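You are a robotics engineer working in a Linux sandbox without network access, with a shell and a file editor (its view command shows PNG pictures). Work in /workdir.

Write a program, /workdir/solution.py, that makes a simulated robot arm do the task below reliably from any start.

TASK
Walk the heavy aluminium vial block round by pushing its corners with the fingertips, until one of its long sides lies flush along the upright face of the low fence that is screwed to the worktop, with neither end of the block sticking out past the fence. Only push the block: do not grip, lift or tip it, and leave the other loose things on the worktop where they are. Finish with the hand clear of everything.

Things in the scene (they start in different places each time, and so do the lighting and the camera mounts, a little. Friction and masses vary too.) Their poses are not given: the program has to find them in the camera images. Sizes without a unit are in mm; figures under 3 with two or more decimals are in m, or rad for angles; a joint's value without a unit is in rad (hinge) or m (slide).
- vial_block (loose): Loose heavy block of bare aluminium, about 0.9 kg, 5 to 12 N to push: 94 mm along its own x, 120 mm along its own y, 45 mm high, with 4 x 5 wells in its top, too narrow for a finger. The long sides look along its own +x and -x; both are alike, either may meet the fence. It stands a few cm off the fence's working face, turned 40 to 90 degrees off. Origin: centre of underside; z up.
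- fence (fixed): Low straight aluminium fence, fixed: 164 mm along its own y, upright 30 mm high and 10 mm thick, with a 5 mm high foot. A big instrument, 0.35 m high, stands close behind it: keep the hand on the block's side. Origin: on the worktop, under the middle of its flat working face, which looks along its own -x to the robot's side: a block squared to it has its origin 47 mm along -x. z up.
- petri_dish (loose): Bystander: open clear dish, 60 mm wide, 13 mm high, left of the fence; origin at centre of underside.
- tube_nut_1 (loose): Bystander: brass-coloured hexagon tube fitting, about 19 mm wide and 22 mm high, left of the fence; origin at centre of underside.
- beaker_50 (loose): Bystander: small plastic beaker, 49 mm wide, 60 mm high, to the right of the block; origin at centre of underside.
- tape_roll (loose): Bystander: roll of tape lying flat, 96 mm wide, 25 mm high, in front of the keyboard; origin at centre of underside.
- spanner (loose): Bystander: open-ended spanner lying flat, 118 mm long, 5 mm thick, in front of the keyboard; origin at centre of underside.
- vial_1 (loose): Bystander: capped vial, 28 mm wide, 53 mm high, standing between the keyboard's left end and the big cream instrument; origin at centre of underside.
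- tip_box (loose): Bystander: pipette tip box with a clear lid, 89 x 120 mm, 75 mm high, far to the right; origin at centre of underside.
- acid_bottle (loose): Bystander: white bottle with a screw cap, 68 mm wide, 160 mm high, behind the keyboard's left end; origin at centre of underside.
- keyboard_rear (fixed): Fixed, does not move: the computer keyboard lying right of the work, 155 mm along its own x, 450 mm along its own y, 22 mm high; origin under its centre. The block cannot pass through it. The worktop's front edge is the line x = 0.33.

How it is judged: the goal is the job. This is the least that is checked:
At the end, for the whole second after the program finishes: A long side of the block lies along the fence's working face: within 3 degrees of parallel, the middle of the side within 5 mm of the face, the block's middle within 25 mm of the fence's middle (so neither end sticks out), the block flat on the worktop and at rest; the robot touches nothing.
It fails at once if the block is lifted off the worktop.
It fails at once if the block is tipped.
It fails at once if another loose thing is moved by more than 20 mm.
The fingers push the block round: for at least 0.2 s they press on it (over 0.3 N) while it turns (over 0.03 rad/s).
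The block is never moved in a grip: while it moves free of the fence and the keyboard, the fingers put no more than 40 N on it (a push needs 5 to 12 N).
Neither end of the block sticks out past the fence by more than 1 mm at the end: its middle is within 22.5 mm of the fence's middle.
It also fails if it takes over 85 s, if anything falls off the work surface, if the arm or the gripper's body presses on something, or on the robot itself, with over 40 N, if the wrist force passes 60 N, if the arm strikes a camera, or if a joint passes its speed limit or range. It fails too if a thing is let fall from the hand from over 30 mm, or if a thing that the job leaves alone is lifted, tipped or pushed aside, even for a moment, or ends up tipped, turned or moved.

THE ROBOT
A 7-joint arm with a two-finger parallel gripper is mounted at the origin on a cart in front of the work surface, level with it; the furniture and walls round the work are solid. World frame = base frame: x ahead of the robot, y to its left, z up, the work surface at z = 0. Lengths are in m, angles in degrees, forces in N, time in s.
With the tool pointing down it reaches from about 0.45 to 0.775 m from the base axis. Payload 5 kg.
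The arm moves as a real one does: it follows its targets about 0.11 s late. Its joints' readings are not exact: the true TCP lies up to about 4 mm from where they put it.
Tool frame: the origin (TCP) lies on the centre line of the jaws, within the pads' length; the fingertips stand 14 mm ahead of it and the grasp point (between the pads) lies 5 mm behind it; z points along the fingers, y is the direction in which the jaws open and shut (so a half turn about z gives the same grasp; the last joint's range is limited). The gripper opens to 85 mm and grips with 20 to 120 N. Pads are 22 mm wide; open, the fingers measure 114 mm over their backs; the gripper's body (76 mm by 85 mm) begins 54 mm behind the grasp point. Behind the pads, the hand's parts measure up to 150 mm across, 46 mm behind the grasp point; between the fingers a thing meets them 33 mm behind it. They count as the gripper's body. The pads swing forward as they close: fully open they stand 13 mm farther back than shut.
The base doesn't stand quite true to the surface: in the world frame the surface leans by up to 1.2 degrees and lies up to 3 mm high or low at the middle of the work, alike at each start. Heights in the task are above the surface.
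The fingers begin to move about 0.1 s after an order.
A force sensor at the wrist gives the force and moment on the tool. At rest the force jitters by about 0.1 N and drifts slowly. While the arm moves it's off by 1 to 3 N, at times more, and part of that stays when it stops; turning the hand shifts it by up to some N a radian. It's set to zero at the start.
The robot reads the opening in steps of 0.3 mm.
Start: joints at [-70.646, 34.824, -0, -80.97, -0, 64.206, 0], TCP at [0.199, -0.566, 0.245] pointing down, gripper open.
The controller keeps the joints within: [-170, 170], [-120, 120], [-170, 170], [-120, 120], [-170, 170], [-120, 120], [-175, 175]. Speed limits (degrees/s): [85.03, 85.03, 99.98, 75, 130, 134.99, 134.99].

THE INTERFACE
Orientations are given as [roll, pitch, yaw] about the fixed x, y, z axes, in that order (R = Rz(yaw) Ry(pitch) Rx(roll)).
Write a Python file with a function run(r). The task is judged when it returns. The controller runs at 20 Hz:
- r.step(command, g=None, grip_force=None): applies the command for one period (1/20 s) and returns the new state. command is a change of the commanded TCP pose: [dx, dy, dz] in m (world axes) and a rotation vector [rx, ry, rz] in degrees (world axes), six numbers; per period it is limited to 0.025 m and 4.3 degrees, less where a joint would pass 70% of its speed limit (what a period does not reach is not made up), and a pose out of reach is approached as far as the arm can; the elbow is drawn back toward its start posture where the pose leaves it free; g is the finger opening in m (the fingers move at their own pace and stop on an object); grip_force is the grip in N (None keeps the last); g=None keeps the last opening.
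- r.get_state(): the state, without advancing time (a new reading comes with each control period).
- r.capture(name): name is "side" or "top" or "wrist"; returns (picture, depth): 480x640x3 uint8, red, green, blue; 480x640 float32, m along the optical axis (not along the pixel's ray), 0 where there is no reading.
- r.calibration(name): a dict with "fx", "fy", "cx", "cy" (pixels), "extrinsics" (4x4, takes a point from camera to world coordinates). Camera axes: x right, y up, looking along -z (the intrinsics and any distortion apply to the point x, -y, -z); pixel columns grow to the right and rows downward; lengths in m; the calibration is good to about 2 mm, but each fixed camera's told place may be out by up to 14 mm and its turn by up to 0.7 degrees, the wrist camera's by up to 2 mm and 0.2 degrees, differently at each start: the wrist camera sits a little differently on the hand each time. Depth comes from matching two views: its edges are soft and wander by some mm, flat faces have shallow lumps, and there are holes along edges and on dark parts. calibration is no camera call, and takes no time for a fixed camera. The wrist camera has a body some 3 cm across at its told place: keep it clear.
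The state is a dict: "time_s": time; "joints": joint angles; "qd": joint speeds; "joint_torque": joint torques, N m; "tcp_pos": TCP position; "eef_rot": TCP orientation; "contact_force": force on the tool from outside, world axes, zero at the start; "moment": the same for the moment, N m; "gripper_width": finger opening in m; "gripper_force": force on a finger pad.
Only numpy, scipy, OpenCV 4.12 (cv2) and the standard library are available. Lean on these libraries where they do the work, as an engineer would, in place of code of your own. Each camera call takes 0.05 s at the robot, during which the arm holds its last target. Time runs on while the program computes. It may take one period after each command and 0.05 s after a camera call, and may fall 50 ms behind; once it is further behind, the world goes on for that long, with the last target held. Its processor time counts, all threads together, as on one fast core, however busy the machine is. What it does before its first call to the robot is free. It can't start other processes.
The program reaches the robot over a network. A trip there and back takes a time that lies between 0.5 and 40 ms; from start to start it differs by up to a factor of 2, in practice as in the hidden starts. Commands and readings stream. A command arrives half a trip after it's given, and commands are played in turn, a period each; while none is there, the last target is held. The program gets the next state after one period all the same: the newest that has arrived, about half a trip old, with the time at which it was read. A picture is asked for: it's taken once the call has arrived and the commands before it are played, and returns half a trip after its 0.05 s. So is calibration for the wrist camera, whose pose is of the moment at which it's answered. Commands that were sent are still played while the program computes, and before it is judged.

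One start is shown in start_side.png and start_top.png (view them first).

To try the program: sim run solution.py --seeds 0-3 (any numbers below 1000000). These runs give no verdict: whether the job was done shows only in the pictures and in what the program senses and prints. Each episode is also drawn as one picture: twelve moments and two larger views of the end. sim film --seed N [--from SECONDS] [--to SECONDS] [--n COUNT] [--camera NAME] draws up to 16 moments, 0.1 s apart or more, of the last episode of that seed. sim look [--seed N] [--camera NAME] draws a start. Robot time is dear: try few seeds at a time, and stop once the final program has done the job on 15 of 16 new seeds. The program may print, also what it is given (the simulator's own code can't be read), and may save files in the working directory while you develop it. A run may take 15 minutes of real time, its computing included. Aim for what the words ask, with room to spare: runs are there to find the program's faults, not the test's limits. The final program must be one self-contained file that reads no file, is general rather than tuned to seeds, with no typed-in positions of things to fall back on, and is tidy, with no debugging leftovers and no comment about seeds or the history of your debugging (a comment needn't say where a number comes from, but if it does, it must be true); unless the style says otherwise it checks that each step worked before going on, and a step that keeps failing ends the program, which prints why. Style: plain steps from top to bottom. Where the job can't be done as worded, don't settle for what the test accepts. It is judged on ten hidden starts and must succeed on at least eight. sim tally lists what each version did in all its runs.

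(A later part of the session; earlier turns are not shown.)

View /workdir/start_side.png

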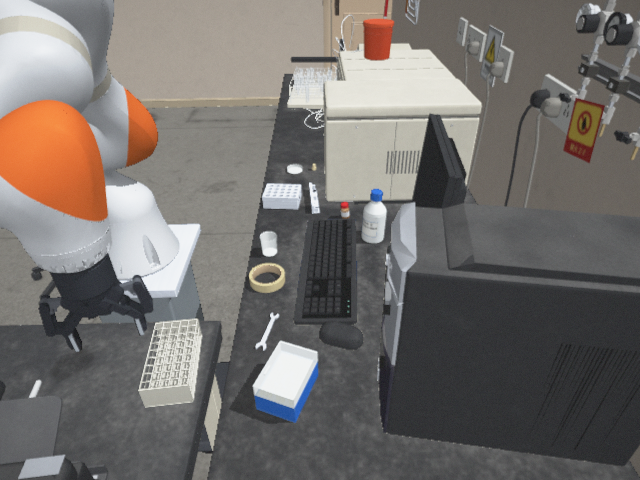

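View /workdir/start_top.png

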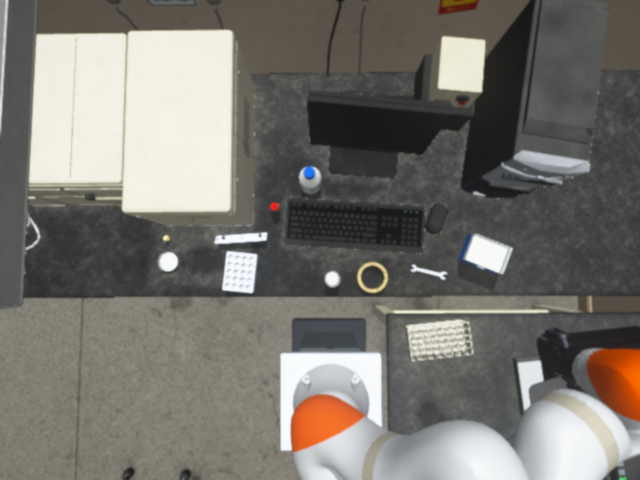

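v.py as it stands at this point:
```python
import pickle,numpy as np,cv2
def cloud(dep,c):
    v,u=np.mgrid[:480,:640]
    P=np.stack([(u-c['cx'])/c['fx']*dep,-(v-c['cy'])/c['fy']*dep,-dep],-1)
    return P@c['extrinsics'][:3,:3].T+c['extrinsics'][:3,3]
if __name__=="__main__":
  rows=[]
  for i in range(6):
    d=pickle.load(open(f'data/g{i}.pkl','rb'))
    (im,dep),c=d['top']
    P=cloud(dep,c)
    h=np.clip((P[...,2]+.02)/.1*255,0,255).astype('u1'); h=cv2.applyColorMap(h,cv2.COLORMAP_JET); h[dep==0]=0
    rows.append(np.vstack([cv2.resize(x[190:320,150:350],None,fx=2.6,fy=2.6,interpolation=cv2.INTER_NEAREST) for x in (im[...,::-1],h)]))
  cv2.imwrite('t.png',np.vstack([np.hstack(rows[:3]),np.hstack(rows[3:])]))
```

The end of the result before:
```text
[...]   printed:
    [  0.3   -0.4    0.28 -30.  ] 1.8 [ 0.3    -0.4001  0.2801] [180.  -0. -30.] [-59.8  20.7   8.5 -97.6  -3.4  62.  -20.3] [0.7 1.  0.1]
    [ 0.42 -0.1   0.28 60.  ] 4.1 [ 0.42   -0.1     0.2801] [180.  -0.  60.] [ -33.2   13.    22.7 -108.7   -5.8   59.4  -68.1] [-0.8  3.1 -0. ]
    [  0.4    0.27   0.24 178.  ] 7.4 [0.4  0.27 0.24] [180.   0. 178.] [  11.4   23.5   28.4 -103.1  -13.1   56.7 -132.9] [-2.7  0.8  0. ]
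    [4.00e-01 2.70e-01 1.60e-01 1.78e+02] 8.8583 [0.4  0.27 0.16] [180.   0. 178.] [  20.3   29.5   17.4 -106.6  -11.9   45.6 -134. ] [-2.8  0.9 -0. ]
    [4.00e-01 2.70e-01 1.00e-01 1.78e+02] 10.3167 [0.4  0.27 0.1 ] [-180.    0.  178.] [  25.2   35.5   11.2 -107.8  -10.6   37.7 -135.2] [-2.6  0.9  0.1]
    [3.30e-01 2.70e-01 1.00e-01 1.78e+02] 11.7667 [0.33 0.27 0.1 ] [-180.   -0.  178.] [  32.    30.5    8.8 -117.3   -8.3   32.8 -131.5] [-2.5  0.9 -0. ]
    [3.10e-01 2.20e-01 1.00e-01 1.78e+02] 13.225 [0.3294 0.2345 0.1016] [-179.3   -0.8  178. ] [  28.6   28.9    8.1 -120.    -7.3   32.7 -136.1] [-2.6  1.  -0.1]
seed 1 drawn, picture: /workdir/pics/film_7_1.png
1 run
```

```bash
cd /workdir; cat > v3.py <<'E'
from v import *
o=pickle.load(open('data/w.pkl','rb')); rows=[]
for (im,dep),c,s,_,_ in o[:3]:
    P=cloud(dep,c)
    h=np.clip((P[...,2]+.02)/.1*255,0,255).astype('u1'); h=cv2.applyColorMap(h,cv2.COLORMAP_JET); h[dep==0]=0
    rows.append(np.hstack([im[...,::-1],h])); print(c['extrinsics'].round(3), dep[dep>0].min())
cv2.imwrite('t.png',np.vstack(rows))
E
python3 v3.py
```

View /workdir/t.png

View /workdir/pics/film_7_1.png

```text
[[ 0.034 -0.949 -0.312  0.319]
 [ 0.999  0.032  0.011  0.256]
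 [-0.    -0.312  0.95   0.367]
 [ 0.     0.     0.     1.   ]] 0.06773952
[[ 0.034 -0.949 -0.312  0.319]
 [ 0.999  0.032  0.011  0.256]
 [-0.    -0.312  0.95   0.287]
 [ 0.     0.     0.     1.   ]] 0.06762637
[[ 0.034 -0.949 -0.312  0.319]
 [ 0.999  0.032  0.011  0.256]
 [-0.    -0.312  0.95   0.227]
 [ 0.     0.     0.     1.   ]] 0.06727063
```

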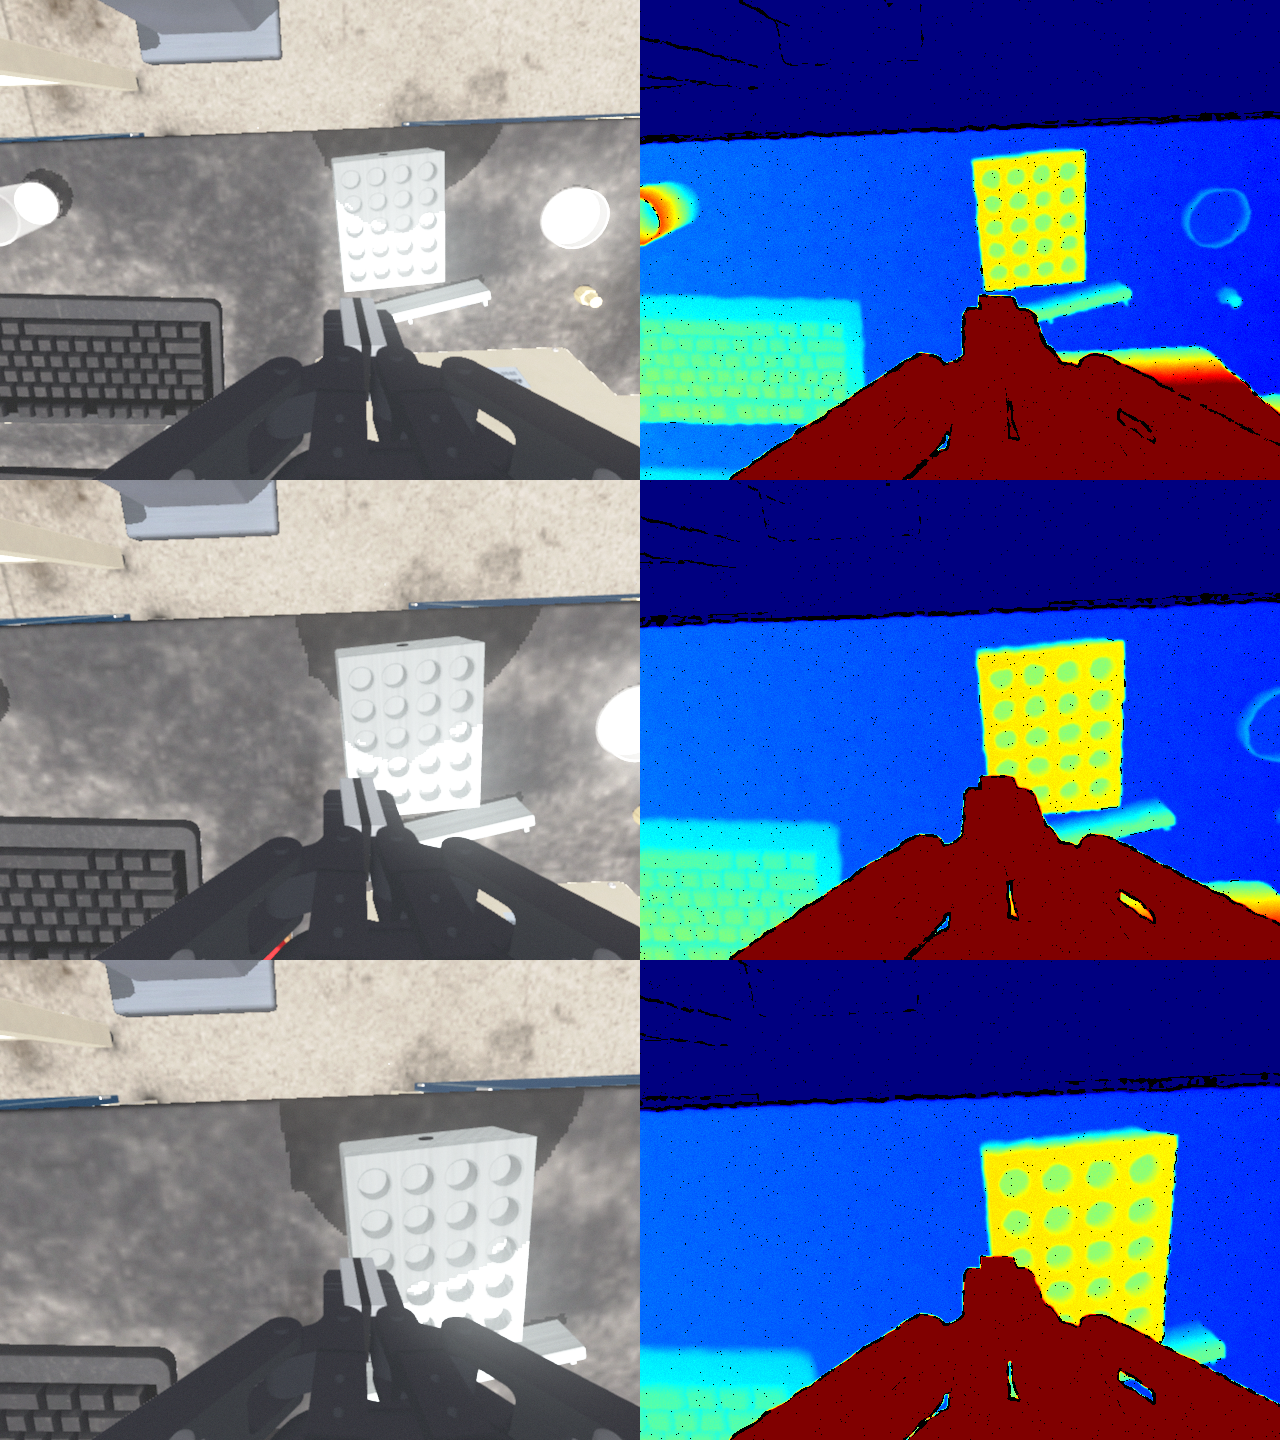

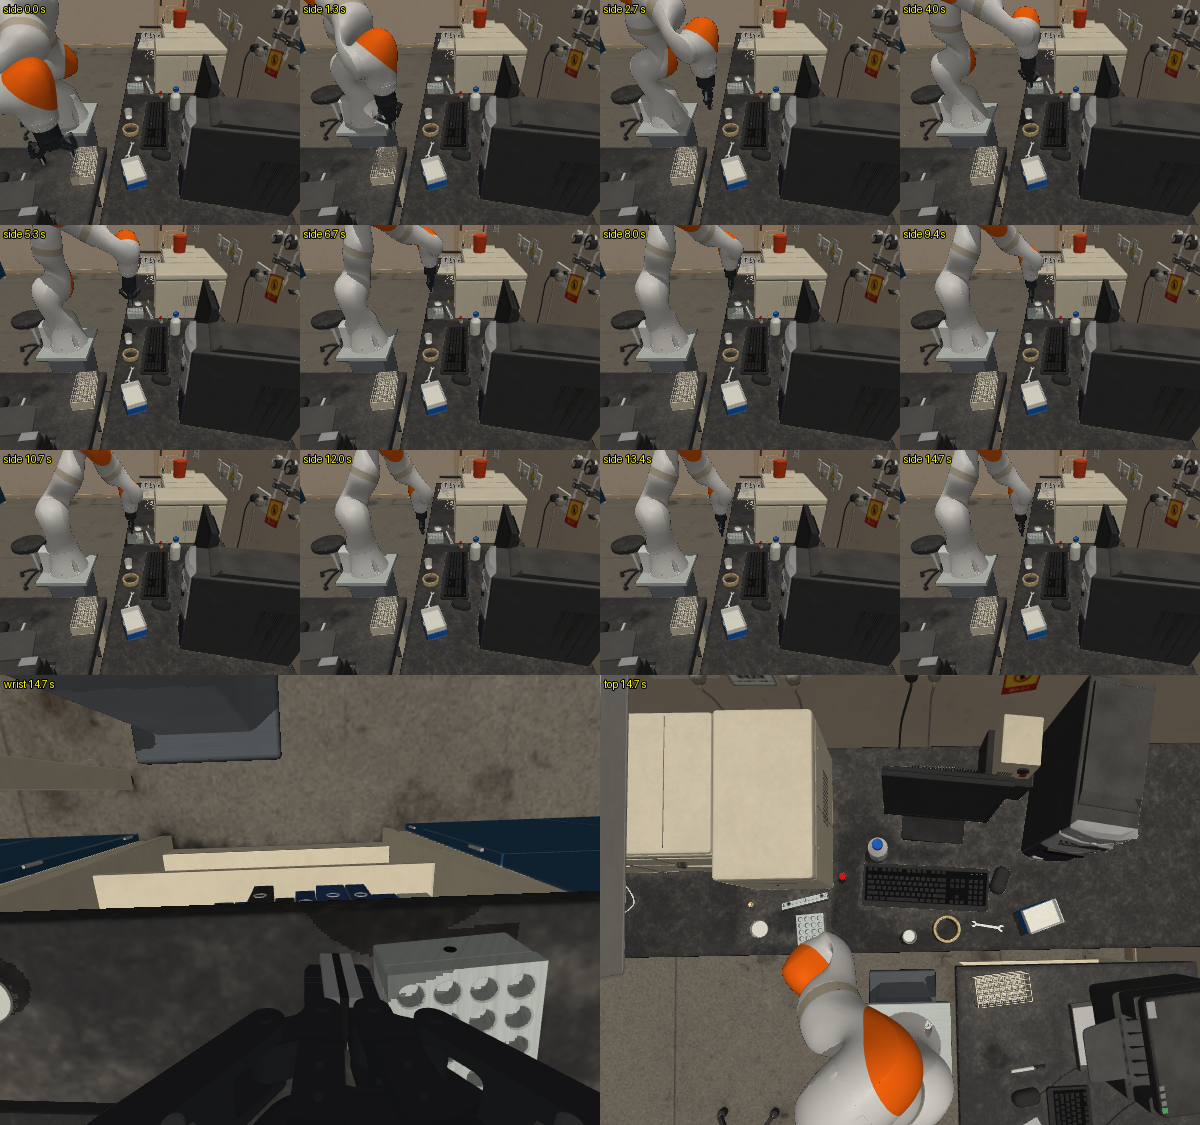

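```bash
cd /workdir; cat > v4.py <<'E'
from v import *
from scipy.spatial.transform import Rotation as R
o=pickle.load(open('data/w.pkl','rb'))
for (im,dep),c,s,_,_ in o[:1]:
    P=cloud(dep,c)[(dep>0)&(dep<.19)]
    T=(P-s['tcp_pos'])@R.from_euler('xyz',s['eef_rot'],degrees=True).as_matrix()*1000
    for z in range(16,-70,-4):
        q=T[(T[:,2]<z)&(T[:,2]>z-4)]
        if len(q)>10: print(z,len(q),'x',np.percentile(q[:,0],[50,90,98]).round(1),'y',np.percentile(q[:,1],[1,99]).round(1))
(im,dep),c,s,_,_=o[0]
cv2.imwrite('t.png',cv2.resize(im[280:420,280:460,::-1],None,fx=5,fy=5))
P=cloud(dep,c)
m=(dep>0)&(P[...,0]>.35)&(P[...,0]<.48)&(abs(P[...,2])<.015)
Q=P[m]; k=np.ones(len(Q),bool)
for t in (.02,.008,.005,.003):
    A=np.c_[Q[:,:2],np.ones(len(Q))]; w=np.linalg.lstsq(A[k],Q[k,2],rcond=None)[0]; k=abs(A@w-Q[:,2])<t
print(w, (A@w-Q[:,2])[k].std())
H=P[...,2]-P[...,0]*w[0]-P[...,1]*w[1]-w[2]
for lo in (.025,.03,.035,.04,.042):
  m=(dep>0)&(H>lo)&(H<.055)&(P[...,0]<.485)&(abs(P[...,1]-.3)<.12)
  print(lo,np.hstack(cv2.minAreaRect((P[m][:,:2]*1000).astype('f4'))),np.percentile(H[m],[50,80]))
m=(dep>0)&(H>.05)&(H<.2)&(P[...,0]>.5)&(P[...,1]>.3); print(np.percentile(P[m][:,0],[1,50,99]))
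m=(dep>0)&(abs(H)<.003)&(abs(P[...,1]-.2)<.1); print(np.percentile(P[m][:,0],[.1,1]))
E
python3 v4.py
```

View /workdir/t.png

```text
16 43 x [4.1 8.8 9.3] y [-73.4 114.3]
12 113 x [10.  10.7 11.1] y [-88.2  90.5]
8 261 x [10.2 10.8 11.1] y [-24.7  60.1]
4 345 x [ 7.8 10.8 11.1] y [-46.8  37.1]
0 384 x [ 9.2 10.8 11.2] y [-38.7  42.6]
-4 404 x [ 7.6 10.8 11.1] y [-29.2  55.6]
-8 449 x [ 7.8 11.  11.4] y [-43.4  49.1]
-12 481 x [ 7.8 11.1 11.3] y [-56.4  71.6]
-16 388 x [10.6 11.2 11.5] y [-45.1  76.4]
-20 712 x [ 9.  11.2 11.6] y [-47.7  48.4]
-24 597 x [ 8.6 12.4 12.9] y [-55.6  68. ]
-28 1298 x [11.3 13.1 13.7] y [-40.4  43.8]
-32 2170 x [11.3 12.6 13.4] y [-36.5  43.4]
-36 3124 x [11.3 12.4 13.5] y [-37.3  38.4]
-40 5144 x [ 5.7 12.1 12.5] y [-38.6  37.9]
-44 2994 x [10.7 12.3 13.6] y [-46.6  42.6]
-48 3137 x [11.3 15.8 16.8] y [-47.4  46.3]
-52 4405 x [11.6 16.9 17.4] y [-49.  47.]
-56 5814 x [11.3 16.8 17.4] y [-52.  49.]
-60 5838 x [11.5 16.7 17.3] y [-54.4  51.8]
-64 5956 x [11.9 17.  17.6] y [-57.4  50.9]
-68 4566 x [13.  17.2 17.7] y [-59.4  47.7]
[ 0.0004174  -0.01420373  0.00343412] 0.0008457037698045837
0.025 [417.12695312 321.61877441 130.48542786 101.43299103   4.24038458] [0.0431477  0.04477871]
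0.03 [417.11752319 320.59402466 130.12097168  99.25242615   4.70828867] [0.04320893 0.04478651]
0.035 [417.38470459 319.76867676 130.50105286  97.31443787   4.00747061] [0.04402548 0.04497645]
0.04 [416.65148926 319.3682251  128.39663696  95.26513672   4.38532305] [0.04433336 0.0451001 ]
0.042 [416.27233887 318.44091797 127.24510193  93.55142212   3.95580626] [0.04446041 0.04516545]
[0.53084852 0.56011394 0.57406715]
[0.33299797 0.33469446]
```

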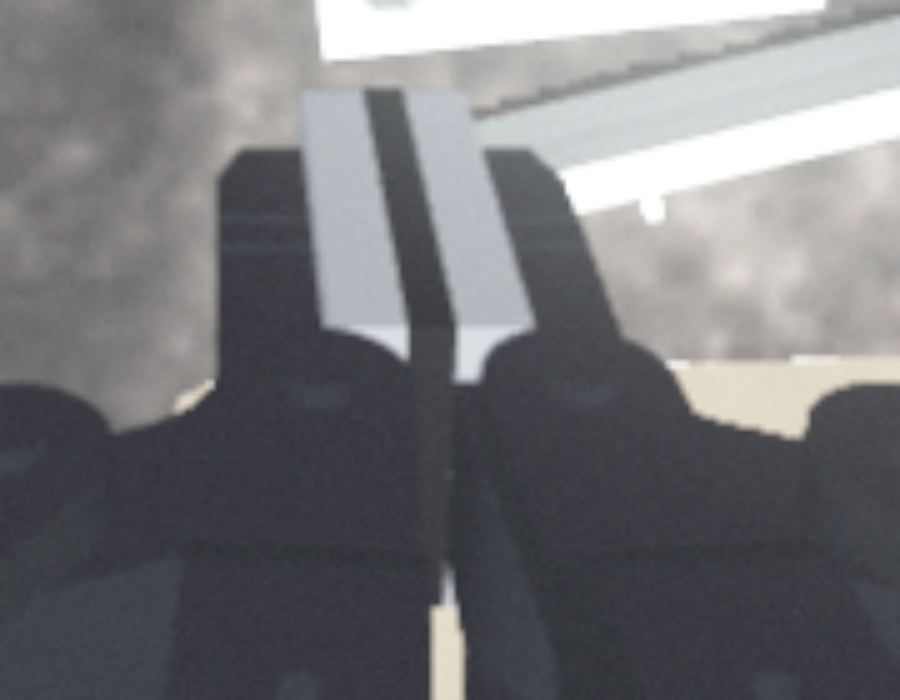

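```bash
cd /workdir; cat > solution.py <<'E'
"""Walk the vial block round with the fingertips and seat a long side on the fence.

1. Find the block with the top camera, then survey the work with the wrist camera.
2. Push the block near its corners with the shut fingertips.  Each push is the first of a
   short plan made with a quasi-static pushing model; the block is measured after each.
3. With the block nearly square before the fence, seat it with both fingertips, by feel.
4. Lift the hand clear and check the result.

Lengths are in m, angles in rad.  A planar pose is (x, y, heading of the thing's own x axis).
"""
from types import SimpleNamespace

import cv2
import numpy as np
from scipy.optimize import least_squares
from scipy.spatial.transform import Rotation

# The things
HALF = np.array([0.047, 0.060])
CORNERS = HALF * np.array([[1, 1], [-1, 1], [-1, -1], [1, -1]])
BLOCK_HEIGHT = 0.045
FENCE_LENGTH, FENCE_THICKNESS = 0.164, 0.010
FRONT_EDGE = 0.33

# The robot
PERIOD = 0.05
FINGERTIP = np.array([[0.011, 0.0075], [0.0075, 0.0145]])  # a quarter of the shut tips' outline
WRIST_TO_TCP = 0.285
WRIST_RADIUS = 0.11          # kept between the wrist's centre and the instrument
INNER_REACH = 0.42           # least distance of the wrist from the base axis
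HAND_YAW = np.pi             # wrist camera on the robot's side, away from the instrument
PUSH_Z, HOVER_Z, LOOK_Z, SURVEY_Z = 0.030, 0.080, 0.170, 0.260   # TCP over the worktop

# Pushing
FRICTION_RADIUS = 0.065      # the block's limit of friction moment over that of friction force
STANDOFF = 0.010             # the fingers come down this far from the block
STROKES = np.arange(1, 13) * 0.0075
PUSH_SPEED, CREEP_SPEED = 0.045, 0.005
PUSH_FORCE_LIMIT = 25.0
SEAT_OPENING = 0.070
LAST_PUSH_TIME, LAST_SEAT_TIME = 64.0, 71.0


class Failure(Exception):
    """A step did not work; the message says why."""


# ---------------------------------------------------------------- plane geometry

def unit(angle):
    return np.stack([np.cos(angle), np.sin(angle)], -1)


def turned(v, angle):
    c, s = np.cos(angle), np.sin(angle)
    return np.stack([c * v[..., 0] - s * v[..., 1], s * v[..., 0] + c * v[..., 1]], -1)


def to_world(pose, point):
    return pose[..., :2] + turned(point, pose[..., 2])


def to_local(pose, point):
    return turned(point - pose[..., :2], -pose[..., 2])


def outline_distance(block, points):
    """Signed distance of points from the block's outline, along the nearest side's normal."""
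    return (np.abs(to_local(block, points)) - HALF).max(-1)


def errors(block, fence):
    """The block's gap to the fence (nearest corner), offset along it, and angle to it."""
    centre = to_local(fence, block[..., :2])
    angle = (block[..., 2] - fence[2] + np.pi / 2) % np.pi - np.pi / 2
    return -centre[..., 0] - np.abs(unit(angle)) @ HALF, centre[..., 1], angle


def describe(block, fence):
    gap, offset, angle = errors(block, fence)
    return f"gap {gap * 1e3:.1f} mm, offset {offset * 1e3:.1f} mm, angle {np.degrees(angle):.1f} deg"


# ---------------------------------------------------------------- seeing

def take_view(r, camera):
    """World points of a depth picture, with masks of the usable pixels and of the hand."""
    _, depth = r.capture(camera)
    cal = r.calibration(camera)
    row, col = np.indices(depth.shape, dtype=np.float32)
    rays = np.dstack([(col - cal["cx"]) / cal["fx"], (cal["cy"] - row) / cal["fy"], -np.ones_like(row)])
    pose = np.asarray(cal["extrinsics"], np.float32)
    depth = cv2.medianBlur(depth, 3)
    points = cv2.transform(rays * depth[..., None], pose[:3])
    hand = cv2.dilate(np.uint8((depth > 0) & (depth < 0.16)), np.ones((17, 17), np.uint8)) > 0
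    usable = (depth > 0) & ~hand & (points[..., 0] > FRONT_EDGE - 0.04)
    return SimpleNamespace(points=points, usable=usable, hand=hand)


def fit_worktop(view):
    """Coefficients of the worktop's plane, z = a x + b y + c."""
    x, _, z = view.points.transpose(2, 0, 1)
    points = view.points[view.usable & (x > FRONT_EDGE + 0.03) & (x < 0.75) & (np.abs(z) < 0.05)][::11]
    if len(points) < 300:
        raise Failure("the worktop is not in view")
    design = np.c_[points[:, :2], np.ones(len(points))]
    plane = np.array([0, 0, np.median(points[:, 2])])
    for band in (0.015, 0.010, 0.007, 0.005, 0.004, 0.003):
        near = np.abs(design @ plane - points[:, 2]) < band
        plane = np.linalg.lstsq(design[near], points[near, 2], rcond=None)[0]
    return plane


def heights(points, plane):
    return points[..., 2] - points[..., 0] * plane[0] - points[..., 1] * plane[1] - plane[2]


def patches(view, mask, least_pixels):
    """Each connected patch of a mask: its pixels, and its rectangle's pose (x across), width, length."""
    count, labels, stats, _ = cv2.connectedComponentsWithStats(np.uint8(mask))
    for label in range(1, count):
        if stats[label, cv2.CC_STAT_AREA] >= least_pixels:
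            pixels = labels == label
            centre, size, degrees = cv2.minAreaRect(view.points[pixels][:, :2] * np.float32(1e3))
            heading = np.radians(degrees + (90 if size[0] > size[1] else 0))
            yield pixels, np.r_[np.array(centre) / 1e3, heading], min(size) / 1e3, max(size) / 1e3


def find_block_roughly(view, plane):
    """The block's position: the solid patch of its height that is nearest to its size."""
    height = heights(view.points, plane)
    found = [(abs(width - 2 * HALF[0]) + abs(length - 2 * HALF[1]), pose[:2])
             for pixels, pose, width, length in patches(view, view.usable & (height > 0.027), 500)
             if abs(np.median(height[pixels]) - BLOCK_HEIGHT) < 0.016]
    misfit, position = min(found, key=lambda f: f[0], default=(np.inf, None))
    if misfit > 0.04:
        raise Failure("the top camera does not show the block")
    return position


def find_instrument_front(view, plane, block_xy):
    """The least x of anything tall behind the block."""
    x, y, _ = view.points.transpose(2, 0, 1)
    tall = view.usable & (heights(view.points, plane) > 0.15) & (x > block_xy[0]) & (np.abs(y - block_xy[1]) < 0.2)
    if tall.sum() < 200:
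        raise Failure("the top camera does not show the instrument")
    return np.percentile(x[tall], 1)


def find_block(view, plane, expected_xy):
    """The block's pose, from a rectangle fitted to the visible outline of its top; None if none fits."""
    height = heights(view.points, plane)
    near = np.linalg.norm(view.points[..., :2] - np.float32(expected_xy), axis=-1) < 0.14
    top = view.usable & near & (np.abs(height - BLOCK_HEIGHT) < 0.007)
    top = cv2.morphologyEx(np.uint8(top), cv2.MORPH_CLOSE, np.ones((5, 5), np.uint8)).astype(bool) & view.usable
    found = max(patches(view, top, 2000), key=lambda p: p[0].sum(), default=None)
    if found is None:
        return None
    pixels, guess, _, _ = found
    contours, _ = cv2.findContours(np.uint8(pixels), cv2.RETR_EXTERNAL, cv2.CHAIN_APPROX_NONE)
    col, row = max(contours, key=len)[::2, 0].T
    seen = cv2.dilate(np.uint8(view.hand), np.ones((5, 5), np.uint8))[row, col] == 0
    outline = view.points[row[seen], col[seen], :2].astype(float)
    fit = min((least_squares(outline_distance, guess + [0, 0, turn], args=(outline,), loss="soft_l1",
                             f_scale=0.001, x_scale=[1, 1, 15]) for turn in (0, np.pi / 2)), key=lambda f: f.cost)
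    return fit.x if np.median(np.abs(fit.fun)) < 0.003 else None


def find_fence(view, plane, block):
    """The fence's pose: the thin straight ridge of its length near the block."""
    height = heights(view.points, plane)
    apart = outline_distance(block, view.points[..., :2])
    ridge = view.usable & (height > 0.020) & (height < 0.040) & (apart > 0.008) & (apart < 0.2)
    for pixels, pose, width, length in patches(view, ridge, 300):
        if width < 0.025 and abs(length - FENCE_LENGTH) < 0.015:
            crest = view.points[pixels & (height > np.percentile(height[pixels], 90) - 0.004)][:, :2]
            dx, dy, x, y = cv2.fitLine(crest, cv2.DIST_HUBER, 0, 1e-4, 1e-4).ravel()
            line = np.array([x, y, np.arctan(-dx / dy)], float)
            along = np.percentile(to_local(line, view.points[pixels][:, :2])[:, 1], [1, 99]).mean()
            return np.r_[to_world(line, np.array([-FENCE_THICKNESS / 2, along])), line[2]]
    return None


def map_clearance(view, plane, block, fence):
    """A function giving the distance of points from everything but the block and the fence."""
    cell, size = 0.002, 400
    origin = block[:2] - cell * size / 2

    def cells(xy):
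        index = np.clip(((xy - origin) / cell).astype(int), 0, size - 1)
        return index[..., 0], index[..., 1]

    height, xy = heights(view.points, plane), view.points[..., :2]
    on_fence = (np.abs(to_local(fence, xy) - [0.015, 0]) < [0.03, FENCE_LENGTH / 2 + 0.012]).all(-1)
    other = view.usable & ~on_fence & (outline_distance(block, xy) > 0.02)
    distance = np.full((size, size), np.inf, np.float32)
    for least_height, extra_room in ((0.005, 0.0), (0.040, 0.030)):   # the hand widens above the tips
        solid = cv2.morphologyEx(np.uint8(other & (height > least_height)), cv2.MORPH_OPEN, np.ones((2, 2), np.uint8))
        free = np.ones((size, size), np.uint8)
        free[cells(xy[(solid > 0) & other])] = 0
        distance = np.minimum(distance, cv2.distanceTransform(free, cv2.DIST_L2, 5) * cell - extra_room)
    return lambda points: distance[cells(points)]


# ---------------------------------------------------------------- planning

def push_table():
    """Every push considered, in the block's frame: contact point, inward normal, and the block's
    pose after each stroke.  The fingertip sticks, and the friction limit surface is an ellipsoid."""
    contacts, normals, poses = [], [], []
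    for side in range(4):
        normal, tangent = unit(side * np.pi / 2), unit((side + 1) * np.pi / 2)
        near_corner = HALF[(side + 1) % 2] - 0.014
        for share, slant in ((0, 0), (0.5, 0), (-0.5, 0), (1, 0), (-1, 0), (1, 0.3), (-1, -0.3)):
            contact = -normal * HALF[side % 2] + tangent * near_corner * share
            velocity = turned(normal, slant)
            spin = (contact[0] * velocity[1] - contact[1] * velocity[0]) / FRICTION_RADIUS ** 2
            travel = STROKES / np.linalg.norm(velocity + spin * turned(contact, np.pi / 2))
            turn = spin * travel
            chord = turned(velocity, turn / 2) * (travel * np.sinc(turn / (2 * np.pi)))[:, None]
            contacts.append(contact)
            normals.append(normal)
            poses.append(np.c_[chord, turn])
    return np.array(contacts), np.array(normals), np.array(poses)


CONTACTS, NORMALS, MOTIONS = push_table()


def predict(blocks):
    """For each block pose, push and stroke: the block's new pose and the fingertip's position.
    Also, for each block pose and push, where the fingertip comes down."""
    start = blocks[:, None, :]
    normal = turned(NORMALS, start[..., 2])
    back = -normal * (np.abs(normal) @ FINGERTIP.T).max(-1, keepdims=True)
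    landing = to_world(start, CONTACTS) + back - STANDOFF * normal
    start = start[:, :, None, :]
    after = np.concatenate([to_world(start, MOTIONS[..., :2]), start[..., 2:] + MOTIONS[..., 2:]], -1)
    return after, to_world(after, CONTACTS[:, None]) + back[:, :, None], landing


def finger_fits(tip, scene):
    return ((np.linalg.norm(tip, axis=-1) > INNER_REACH - 0.020)
            & (tip[..., 0] < scene.wrist_x_limit + 0.045)
            & (to_local(scene.fence, tip)[..., 0] < -0.024)
            & (scene.clearance(tip) > 0.028))


def block_room(blocks, scene):
    """The block's spare room toward the fence, the worktop's edge and the other things."""
    rim = to_world(blocks[..., None, :], np.r_[CORNERS, (CORNERS + np.roll(CORNERS, 1, 0)) / 2])
    return np.stack([errors(blocks, scene.fence)[0] - 0.007,
                     rim[..., 0].min(-1) - (FRONT_EDGE - 0.010),
                     scene.clearance(rim).min(-1) - 0.025], -1)


def misalignment(blocks, scene):
    """How far the block is from being ready to seat: ready at 1 or less."""
    gap, offset, angle = errors(blocks, scene.fence)
    return np.maximum.reduce([np.abs(offset) / 0.012, np.abs(angle) / np.radians(10), gap / 0.080])


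def plan_push(block, scene):
    """Beam search over up to five pushes; the first push of the best plan, as (push, stroke)."""
    least_room = np.minimum(block_room(block, scene) - 0.002, 0)
    blocks, costs, firsts = block[None], np.zeros(1), None
    best_cost, best = np.inf, None
    for _ in range(5):
        after, tips, landing = predict(blocks)
        fits = finger_fits(tips, scene) & (block_room(after, scene) > least_room).all(-1)
        fits = np.logical_and.accumulate(fits, -1) & finger_fits(landing, scene)[..., None]
        parent, push, stroke = np.nonzero(fits)
        if not len(parent):
            break
        blocks, costs = after[fits], costs[parent] + 1 + STROKES[stroke] / 0.15
        firsts = np.c_[push, stroke] if firsts is None else firsts[parent]
        totals = costs + 1.5 * misalignment(blocks, scene)
        if totals.min() < best_cost:
            best_cost, best = totals.min(), firsts[totals.argmin()]
        _, offset, angle = errors(blocks, scene.fence)
        order = np.argsort(costs + np.abs(angle) / 0.35 + np.abs(offset) / 0.08)
        order = order[costs[order] + 1 < best_cost][:4000]
        if not len(order):
            break
        _, distinct = np.unique(np.round(blocks[order] / [0.008, 0.008, 0.08]), axis=0, return_index=True)
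        keep = order[np.sort(distinct)[:200]]
        blocks, costs, firsts = blocks[keep], costs[keep], firsts[keep]
    if best is None:
        raise Failure("there is no room for any push")
    return best


# ---------------------------------------------------------------- moving

class Hand:
    """Moves the TCP through waypoints (x, y, height over the worktop, yaw).  The hand points down,
    but leans where the wrist would come too near the instrument or the robot's base."""

    def __init__(self, r):
        self.r = r
        self.plane = np.zeros(3)
        self.wrist_x_limit = np.inf
        self.opening = None
        self.state = r.get_state()
        self.at = np.r_[self.state["tcp_pos"], np.radians(self.state["eef_rot"][2])]
        self.settle(0)

    def settle(self, periods=6):
        """Wait for the arm to catch up, then take its reading as the commanded pose."""
        self.wait(periods)
        self.position = np.array(self.state["tcp_pos"])
        self.rotation = Rotation.from_euler("xyz", self.state["eef_rot"], degrees=True)

    def wait(self, periods):
        for _ in range(periods):
            self.state = self.r.step([0] * 6, g=self.opening)

    def step_to(self, waypoint):
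        xy, height, yaw = waypoint[:2], waypoint[2], waypoint[3]
        wrist = xy * max(1, INNER_REACH / np.linalg.norm(xy))
        wrist[0] = min(wrist[0], self.wrist_x_limit)
        lean = (wrist - xy) / WRIST_TO_TCP
        rotation = Rotation.from_rotvec([-lean[1], lean[0], 0]) * Rotation.from_euler("xyz", [np.pi, 0, yaw])
        position = np.r_[xy, height + self.plane @ [*xy, 1]]
        turn = (rotation * self.rotation.inv()).as_rotvec(degrees=True)
        self.state = self.r.step(np.r_[position - self.position, turn], g=self.opening)
        self.at, self.position, self.rotation = np.array(waypoint), position, rotation

    def force(self):
        return np.array(self.state["contact_force"])

    def follow(self, waypoints, speed, force_limit=15.0):
        """Follow straight lines through the waypoints, starting and ending gently.
        Returns False, at once, if the force changes by more than the limit."""
        path = np.vstack([self.at, waypoints])
        along = np.r_[0, np.cumsum(np.linalg.norm(np.diff(path, axis=0) * [1, 1, 1, 0.1], axis=1))]
        cruise = max(1, int(np.ceil(along[-1] / (speed * PERIOD))))
        progress = np.cumsum(np.convolve(np.ones(cruise), np.ones(int(2 + speed / 0.04))))
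        rest = self.force()
        for s in progress * along[-1] / progress[-1]:
            self.step_to(np.array([np.interp(s, along, column) for column in path.T]))
            if np.linalg.norm(self.force() - rest) > force_limit:
                return False
        return True

    def travel(self, waypoints, speed=0.2):
        if not self.follow(waypoints, speed):
            raise Failure("the hand met something in free travel")

    def rise(self):
        self.follow([[*self.at[:2], max(self.at[2], HOVER_Z), self.at[3]]], 0.12, np.inf)

    def come_down(self, xy, yaw, height):
        """Come down beside the block; False if the fingers land on something."""
        self.travel([[*xy, HOVER_Z, yaw]])
        self.wait(3)
        return (self.follow([[*xy, BLOCK_HEIGHT + 0.008, yaw]], 0.04, 6.0)
                and self.follow([[*xy, height, yaw]], 0.08, 8.0))


# ---------------------------------------------------------------- the steps

def survey(r, hand):
    """Bring the hand over the block; measure the worktop, the block, the fence and what is round them."""
    view = take_view(r, "top")
    plane = fit_worktop(view)
    rough = find_block_roughly(view, plane)
    instrument = find_instrument_front(view, plane, rough)

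    over = rough + [0.03, 0]
    share = np.linspace(0, 1, 21)[1:]
    bearing = np.interp(share, [0, 1], [np.arctan2(hand.at[1], hand.at[0]), np.arctan2(over[1], over[0])])
    radius = np.interp(share, [0, 0.3, 0.8, 1], [np.linalg.norm(hand.at[:2]), 0.46, 0.46, np.linalg.norm(over)])
    yaw = np.interp(share, [0, 1], [hand.at[3], HAND_YAW])
    hand.travel(np.c_[radius[:, None] * unit(bearing), np.full(len(share), SURVEY_Z), yaw], 0.3)

    for shift in ([0, 0], [0.01, 0.03], [0.01, -0.03]):
        hand.settle()
        hand.travel([[*(over + shift), SURVEY_Z, HAND_YAW]])
        hand.settle(4)
        view = take_view(r, "wrist")
        plane = fit_worktop(view)
        block = find_block(view, plane, rough)
        fence = None if block is None else find_fence(view, plane, block)
        if fence is not None:
            break
    else:
        raise Failure("the wrist camera does not show both the block and the fence")

    hand.plane = plane
    hand.wrist_x_limit = instrument + (block[0] - rough[0]) - WRIST_RADIUS
    return block, SimpleNamespace(plane=plane, fence=fence, wrist_x_limit=hand.wrist_x_limit,
                                  clearance=map_clearance(view, plane, block, fence))


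def look(r, hand, scene, expected_xy):
    """Lift the hand clear and measure the block."""
    hand.rise()
    xy = [min(expected_xy[0] + 0.03, scene.wrist_x_limit), expected_xy[1]]
    for height in (LOOK_Z, SURVEY_Z, SURVEY_Z + 0.03):
        hand.travel([[*xy, height, HAND_YAW]])
        hand.settle()
        block = find_block(take_view(r, "wrist"), scene.plane, expected_xy)
        if block is not None:
            return block
    raise Failure("the wrist camera has lost the block")


def push_once(hand, scene, block):
    """Make the first push of a fresh plan; returns where the block should now be."""
    push, stroke = plan_push(block, scene)
    after, tips, landing = (a[0, push] for a in predict(block[None]))
    print('   PLAN', push, STROKES[stroke], block.round(5).tolist(), describe(after[stroke], scene.fence))
    hand.opening = 0.0
    if not hand.come_down(landing, HAND_YAW, PUSH_Z):
        print("the fingers landed on something; looking again")
        return block[:2]
    touch = landing + STANDOFF * turned(NORMALS[push], block[2])
    if not hand.follow([[*xy, PUSH_Z, HAND_YAW] for xy in [touch, *tips[:stroke + 1]]], PUSH_SPEED, PUSH_FORCE_LIMIT):
        print("the block resisted; push cut short")
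    away = hand.at[:2] - 0.008 * turned(NORMALS[push], after[stroke, 2])
    hand.follow([[*away, PUSH_Z, HAND_YAW]], 0.06, np.inf)
    return after[stroke, :2]


def seat(hand, scene, block):
    """Push the block's near side with both fingertips, square to the fence, until the fence stops it.
    Returns where the block should now be."""
    fence = scene.fence
    gap, offset, angle = errors(block, fence)
    yaw, height = HAND_YAW + fence[2], PUSH_Z - 0.005     # the tips stand farther back when open
    flush = -2 * HALF[0] - FINGERTIP[0, 0]
    depth = to_local(fence, block[:2])[0]
    start = depth - HALF[0] / np.cos(angle) - HALF[1] * abs(np.tan(angle)) - FINGERTIP[0, 0] - STANDOFF
    side = offset - HALF[0] * np.sin(angle)

    def waypoint(x):
        return np.r_[to_world(fence, np.array([x, side])), height, yaw]

    hand.opening = SEAT_OPENING
    hand.wait(6)
    if not hand.come_down(waypoint(start)[:2], yaw, height):
        print("the fingers landed on something; looking again")
        return block[:2]
    hand.wait(3)
    rest = hand.force()
    hand.follow([waypoint(flush - 0.008)], 0.03, 18.0)
    x = to_local(fence, hand.at[:2])[0]
    while x < flush + 0.010 and np.linalg.norm(hand.force() - rest) < 20.0:
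        x += CREEP_SPEED * PERIOD
        hand.step_to(waypoint(x))
    print('   SEAT', x - flush)
    hand.follow([waypoint(x - 0.010)], 0.05, np.inf)
    return to_world(fence, np.array([-HALF[0], offset]))


def is_seated(block, fence):
    _, offset, angle = errors(block, fence)
    side_gap = -to_local(fence, block[:2])[0] - HALF[0]
    return side_gap < 0.004 and abs(offset) < 0.016 and abs(angle) < np.radians(2)


def run(r):
    hand = Hand(r)
    try:
        block, scene = survey(r, hand)
        print('   SCENE', scene.fence, scene.wrist_x_limit, scene.plane)
        print("start:", describe(block, scene.fence))
        while True:
            now = hand.state["time_s"]
            if now > LAST_SEAT_TIME:
                raise Failure("out of time, with " + describe(block, scene.fence))
            seating = misalignment(block, scene) <= 1 or now > LAST_PUSH_TIME
            expected_xy = (seat if seating else push_once)(hand, scene, block)
            block = look(r, hand, scene, expected_xy)
            print(f"{hand.state['time_s']:.0f} s, after", "seating:" if seating else "a push:", describe(block, scene.fence))
            if seating and is_seated(block, scene.fence):
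                print("done: the block lies along the fence")
                return
    except Failure as failure:
        print("stopped:", failure)
        hand.rise()
E
cat > off.py <<'E'
import pickle,numpy as np,time
from solution import *
class F:
    def __init__(s,a,c): s.a,s.c=a,c
    def capture(s,n): return s.a
    def calibration(s,n): return s.c
if __name__=="__main__":
  for i in range(6):
    d=pickle.load(open(f'data/g{i}.pkl','rb')); t=time.time()
    v=take_view(F(*d['top']),'top'); p=fit_worktop(v); b=find_block_roughly(v,p); print(p,b,find_instrument_front(v,p,b),time.time()-t)
  o=pickle.load(open('data/w.pkl','rb'))
  for a,c,*_ in o[:3]:
    t=time.time(); v=take_view(F(a,c),'w'); p=fit_worktop(v); b=find_block(v,p,[.41,.32]); print(p,b,time.time()-t)
E
python3 off.py
cat > offplan.py <<'E'
import numpy as np,time,sys
import solution as S
from solution import *
rng=np.random.default_rng(0); res=[];T=[]
c_true=float(sys.argv[1]) if len(sys.argv)>1 else S.FRICTION_RADIUS
for k in range(60):
    fence=np.array([rng.uniform(.50,.525),rng.uniform(.24,.35),rng.uniform(-.25,.25)])
    while 1:
        ang=rng.choice([-1,1])*np.radians(rng.uniform(40,90))
        b=np.r_[to_world(fence,np.array([-np.abs(unit(ang))@HALF-rng.uniform(.015,.04),rng.uniform(-.04,.04)])),fence[2]+ang]
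        if to_world(b,CORNERS)[:,0].min()>.33: break
    def cl(p):
        kb=np.linalg.norm(np.maximum(np.stack([.49-p[...,0],p[...,1]-.135],-1),0),axis=-1)
        return np.minimum.reduce([kb,np.linalg.norm(p-[.42,.5],axis=-1)-.03,np.linalg.norm(p-[.41,0],axis=-1)-.055])
    sc=SimpleNamespace(fence=fence,wrist_x_limit=.45,clearance=cl); n=0; b0=b; seq=[]
    while misalignment(b,sc)>1 and n<10:
        t=time.process_time(); p,s=plan_push(b,sc); T.append(time.process_time()-t)
        a=predict(b[None])[0][0,p,s]; d=a-b
        b=a+np.r_[rng.normal(0,.001+.07*STROKES[s],2)*.7,d[2]*rng.normal(0,.15)+rng.normal(0,.02)]; n+=1; seq.append((int(p),int(STROKES[s]*1e3)))
        g=errors(b,fence)[0]
        if g<0: b[:2]+=g*unit(fence[2])
    res.append(n)
    if n>5: print(fence.round(2),describe(b0,fence),seq,describe(b,fence))
print(np.bincount(res),np.mean(T),np.max(T))
E
python3 offplan.py
```

```text
[-0.00612757 -0.01090896  0.01077432] [0.43535724 0.3307908 ] 0.4521698 0.044034481048583984
[-0.0064173  -0.02016599  0.01388251] [0.40218985 0.25005057] 0.41660097 0.03376293182373047
[-0.00479456 -0.00276868 -0.0064484 ] [0.40274582 0.34158069] 0.43128052 0.030985116958618164
[-0.00141912 -0.00743758  0.01161377] [0.42638773 0.31480057] 0.44209376 0.02630782127380371
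[-0.00838597 -0.00998131 -0.00706386] [0.41431848 0.31428143] 0.44484422 0.029360294342041016
[-0.00489244 -0.01147081  0.00052723] [0.41402045 0.33175262] 0.42939565 0.029031753540039062
[-3.87433700e-05 -1.46893074e-02  3.71103132e-03] [0.41338362 0.31883845 1.63830316] 0.035640716552734375
[ 4.49454699e-05 -1.41212680e-02  3.65792659e-03] [0.41346458 0.3192617  1.63981202] 0.030101537704467773
[ 0.00077713 -0.01432962  0.00344785] [0.41318481 0.31951527 1.63850302] 0.028197050094604492
[ 0  2 12 29 14  3] 0.08778355283152176 0.24696518399999867
```

```bash
cd /workdir; cat > v5.py <<'E'
from off import *
d=pickle.load(open(f'data/g1.pkl','rb'))
v=take_view(F(*d['top']),'top'); p=fit_worktop(v); H=heights(v.points,p); P=v.points
m=v.usable&(H>.15)&(P[...,0]<.53)&(abs(P[...,1]-.25)<.3)
print(m.sum(),np.percentile(P[m],[0,10,50,90,100],axis=0))
m=v.usable&(H>.15)&(H<.4)&(P[...,0]<.58)&(abs(P[...,1]-.35)<.3)
for y in np.arange(.2,.65,.05):
  k=m&(abs(P[...,1]-y)<.025)
  if k.any(): print(round(y,2),np.percentile(P[k][:,0],[0,5,50]))
E
python3 v5.py
```

```text
3600 [[0.38322136 0.41841698 0.60791123]
 [0.39958585 0.42057878 0.8087373 ]
 [0.45866211 0.42163813 0.83223513]
 [0.51591014 0.42376679 0.85236917]
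 [0.52999908 0.54966772 0.85499817]]
0.25 [0.55911803 0.5597563  0.56781641]
0.3 [0.55895936 0.55993317 0.56435162]
0.35 [0.55925667 0.55982598 0.56300843]
0.4 [0.55906332 0.55947134 0.56297082]
0.45 [0.55782628 0.56028684 0.56496546]
0.5 [0.55725628 0.55806781 0.5658758 ]
```

```bash
cd /workdir; cat > v5.py <<'E'
from off import *
for i in (0,1,2):
  d=pickle.load(open(f'data/g{i}.pkl','rb'))
  v=take_view(F(*d['top']),'top'); P=v.points
  for row in (100,250,295): print(row,[tuple(P[row,c].round(2).tolist()) for c in range(0,44,4)])
(im,dep),c=d['top']
h=cv2.applyColorMap(np.clip(P[...,2]*255,0,255).astype('u1'),cv2.COLORMAP_JET)
cv2.imwrite('t.png',np.hstack([im[...,::-1],h]))
E
python3 v5.py; sim look --camera nope
```

View /workdir/t.png

```text
100 [(0.6499999761581421, 0.4300000071525574, 0.8600000143051147), (0.6600000262260437, 0.4300000071525574, 0.8600000143051147), (0.6600000262260437, 0.4300000071525574, 0.8500000238418579), (0.6600000262260437, 0.41999998688697815, 0.8500000238418579), (0.6600000262260437, 0.41999998688697815, 0.8500000238418579), (0.6600000262260437, 0.41999998688697815, 0.8399999737739563), (0.6700000166893005, 0.41999998688697815, 0.8299999833106995), (0.6700000166893005, 0.4300000071525574, 0.8199999928474426), (0.6700000166893005, 0.41999998688697815, 0.8199999928474426), (0.6800000071525574, 0.4300000071525574, 0.8100000023841858), (0.46000000834465027, 0.05999999865889549, 1.350000023841858)]
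250 [(0.4699999988079071, 0.4300000071525574, 0.8500000238418579), (0.4699999988079071, 0.4300000071525574, 0.8500000238418579), (0.4699999988079071, 0.4300000071525574, 0.8399999737739563), (0.4699999988079071, 0.4300000071525574, 0.8399999737739563), (0.4699999988079071, 0.4300000071525574, 0.8299999833106995), (0.47999998927116394, 0.4300000071525574, 0.8199999928474426), (0.47999998927116394, 0.4300000071525574, 0.8100000023841858), (0.47999998927116394, 0.4300000071525574, 0.8100000023841858), (0.46000000834465027, 0.05999999865889549, 1.350000023841858), (0.5, 0.949999988079071, -0.0), (0.5, 0.9399999976158142, -0.009999999776482582)]
295 [(0.41999998688697815, 0.4300000071525574, 0.8500000238418579), (0.41999998688697815, 0.4300000071525574, 0.8500000238418579), (0.41999998688697815, 0.4300000071525574, 0.8399999737739563), (0.41999998688697815, 0.4300000071525574, 0.8299999833106995), (0.41999998688697815, 0.4300000071525574, 0.8199999928474426), (0.41999998688697815, 0.4300000071525574, 0.8199999928474426), (0.41999998688697815, 0.4300000071525574, 0.8100000023841858), (0.46000000834465027, 0.05999999865889549, 1.350000023841858), (0.3499999940395355, 0.9599999785423279, 0.0), (0.3499999940395355, 0.949999988079071, -0.009999999776482582), (0.46000000834465027, 0.05999999865889549, 1.350000023841858)]
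100 [(0.6600000262260437, 0.4300000071525574, 0.8600000143051147), (0.6600000262260437, 0.41999998688697815, 0.8500000238418579), (0.6600000262260437, 0.41999998688697815, 0.8500000238418579), (0.6600000262260437, 0.41999998688697815, 0.8500000238418579), (0.6600000262260437, 0.41999998688697815, 0.8399999737739563), (0.6700000166893005, 0.41999998688697815, 0.8299999833106995), (0.6700000166893005, 0.41999998688697815, 0.8199999928474426), (0.6700000166893005, 0.41999998688697815, 0.8199999928474426), (0.6700000166893005, 0.41999998688697815, 0.8100000023841858), (0.46000000834465027, 0.03999999910593033, 1.3700000047683716), (0.8500000238418579, 0.7200000286102295, 0.3400000035762787)]
250 [(0.4699999988079071, 0.4300000071525574, 0.8500000238418579), (0.4699999988079071, 0.41999998688697815, 0.8500000238418579), (0.4699999988079071, 0.41999998688697815, 0.8500000238418579), (0.4699999988079071, 0.41999998688697815, 0.8399999737739563), (0.4699999988079071, 0.41999998688697815, 0.8299999833106995), (0.4699999988079071, 0.41999998688697815, 0.8199999928474426), (0.4699999988079071, 0.41999998688697815, 0.8199999928474426), (0.4699999988079071, 0.41999998688697815, 0.8100000023841858), (0.46000000834465027, 0.03999999910593033, 1.3700000047683716), (0.47999998927116394, 0.949999988079071, -0.0), (0.47999998927116394, 0.9399999976158142, -0.009999999776482582)]
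295 [(0.4099999964237213, 0.41999998688697815, 0.8500000238418579), (0.4099999964237213, 0.41999998688697815, 0.8500000238418579), (0.4099999964237213, 0.41999998688697815, 0.8399999737739563), (0.4099999964237213, 0.41999998688697815, 0.8399999737739563), (0.4099999964237213, 0.41999998688697815, 0.8299999833106995), (0.4099999964237213, 0.41999998688697815, 0.8199999928474426), (0.4099999964237213, 0.41999998688697815, 0.8100000023841858), (0.4099999964237213, 0.41999998688697815, 0.8100000023841858), (0.46000000834465027, 0.03999999910593033, 1.3700000047683716), (0.3400000035762787, 0.949999988079071, -0.009999999776482582), (0.3400000035762787, 0.9399999976158142, -0.009999999776482582)]
100 [(0.6499999761581421, 0.4399999976158142, 0.8199999928474426), (0.6499999761581421, 0.4399999976158142, 0.8199999928474426), (0.6499999761581421, 0.4399999976158142, 0.8100000023841858), (0.6499999761581421, 0.4399999976158142, 0.800000011920929), (0.6600000262260437, 0.4399999976158142, 0.7900000214576721), (0.7799999713897705, 0.6600000262260437, 0.47999998927116394), (0.8299999833106995, 0.75, 0.3400000035762787), (0.8299999833106995, 0.7400000095367432, 0.3400000035762787), (0.8299999833106995, 0.7300000190734863, 0.3400000035762787), (0.8299999833106995, 0.7200000286102295, 0.33000001311302185), (0.8299999833106995, 0.7099999785423279, 0.33000001311302185)]
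250 [(0.46000000834465027, 0.4399999976158142, 0.8199999928474426), (0.46000000834465027, 0.4399999976158142, 0.8100000023841858), (0.46000000834465027, 0.4399999976158142, 0.8100000023841858), (0.46000000834465027, 0.4399999976158142, 0.800000011920929), (0.46000000834465027, 0.44999998807907104, 0.7699999809265137), (0.4699999988079071, 0.9900000095367432, 0.0), (0.4699999988079071, 0.9900000095367432, -0.009999999776482582), (0.4699999988079071, 0.9700000286102295, -0.009999999776482582), (0.4699999988079071, 0.9599999785423279, -0.009999999776482582), (0.4699999988079071, 0.949999988079071, -0.009999999776482582), (0.4699999988079071, 0.9300000071525574, -0.009999999776482582)]
295 [(0.4000000059604645, 0.4399999976158142, 0.8199999928474426), (0.4000000059604645, 0.4399999976158142, 0.8100000023841858), (0.4000000059604645, 0.4399999976158142, 0.8100000023841858), (0.4000000059604645, 0.4399999976158142, 0.800000011920929), (0.44999998807907104, 0.05000000074505806, 1.340000033378601), (0.33000001311302185, 0.9900000095367432, -0.0), (0.33000001311302185, 0.9900000095367432, -0.009999999776482582), (0.33000001311302185, 0.9700000286102295, -0.019999999552965164), (0.3199999928474426, 0.9800000190734863, -0.03999999910593033), (0.44999998807907104, 0.05000000074505806, 1.340000033378601), (0.44999998807907104, 0.05000000074505806, 1.340000033378601)]
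refused: cameras: side, top, wrist
```

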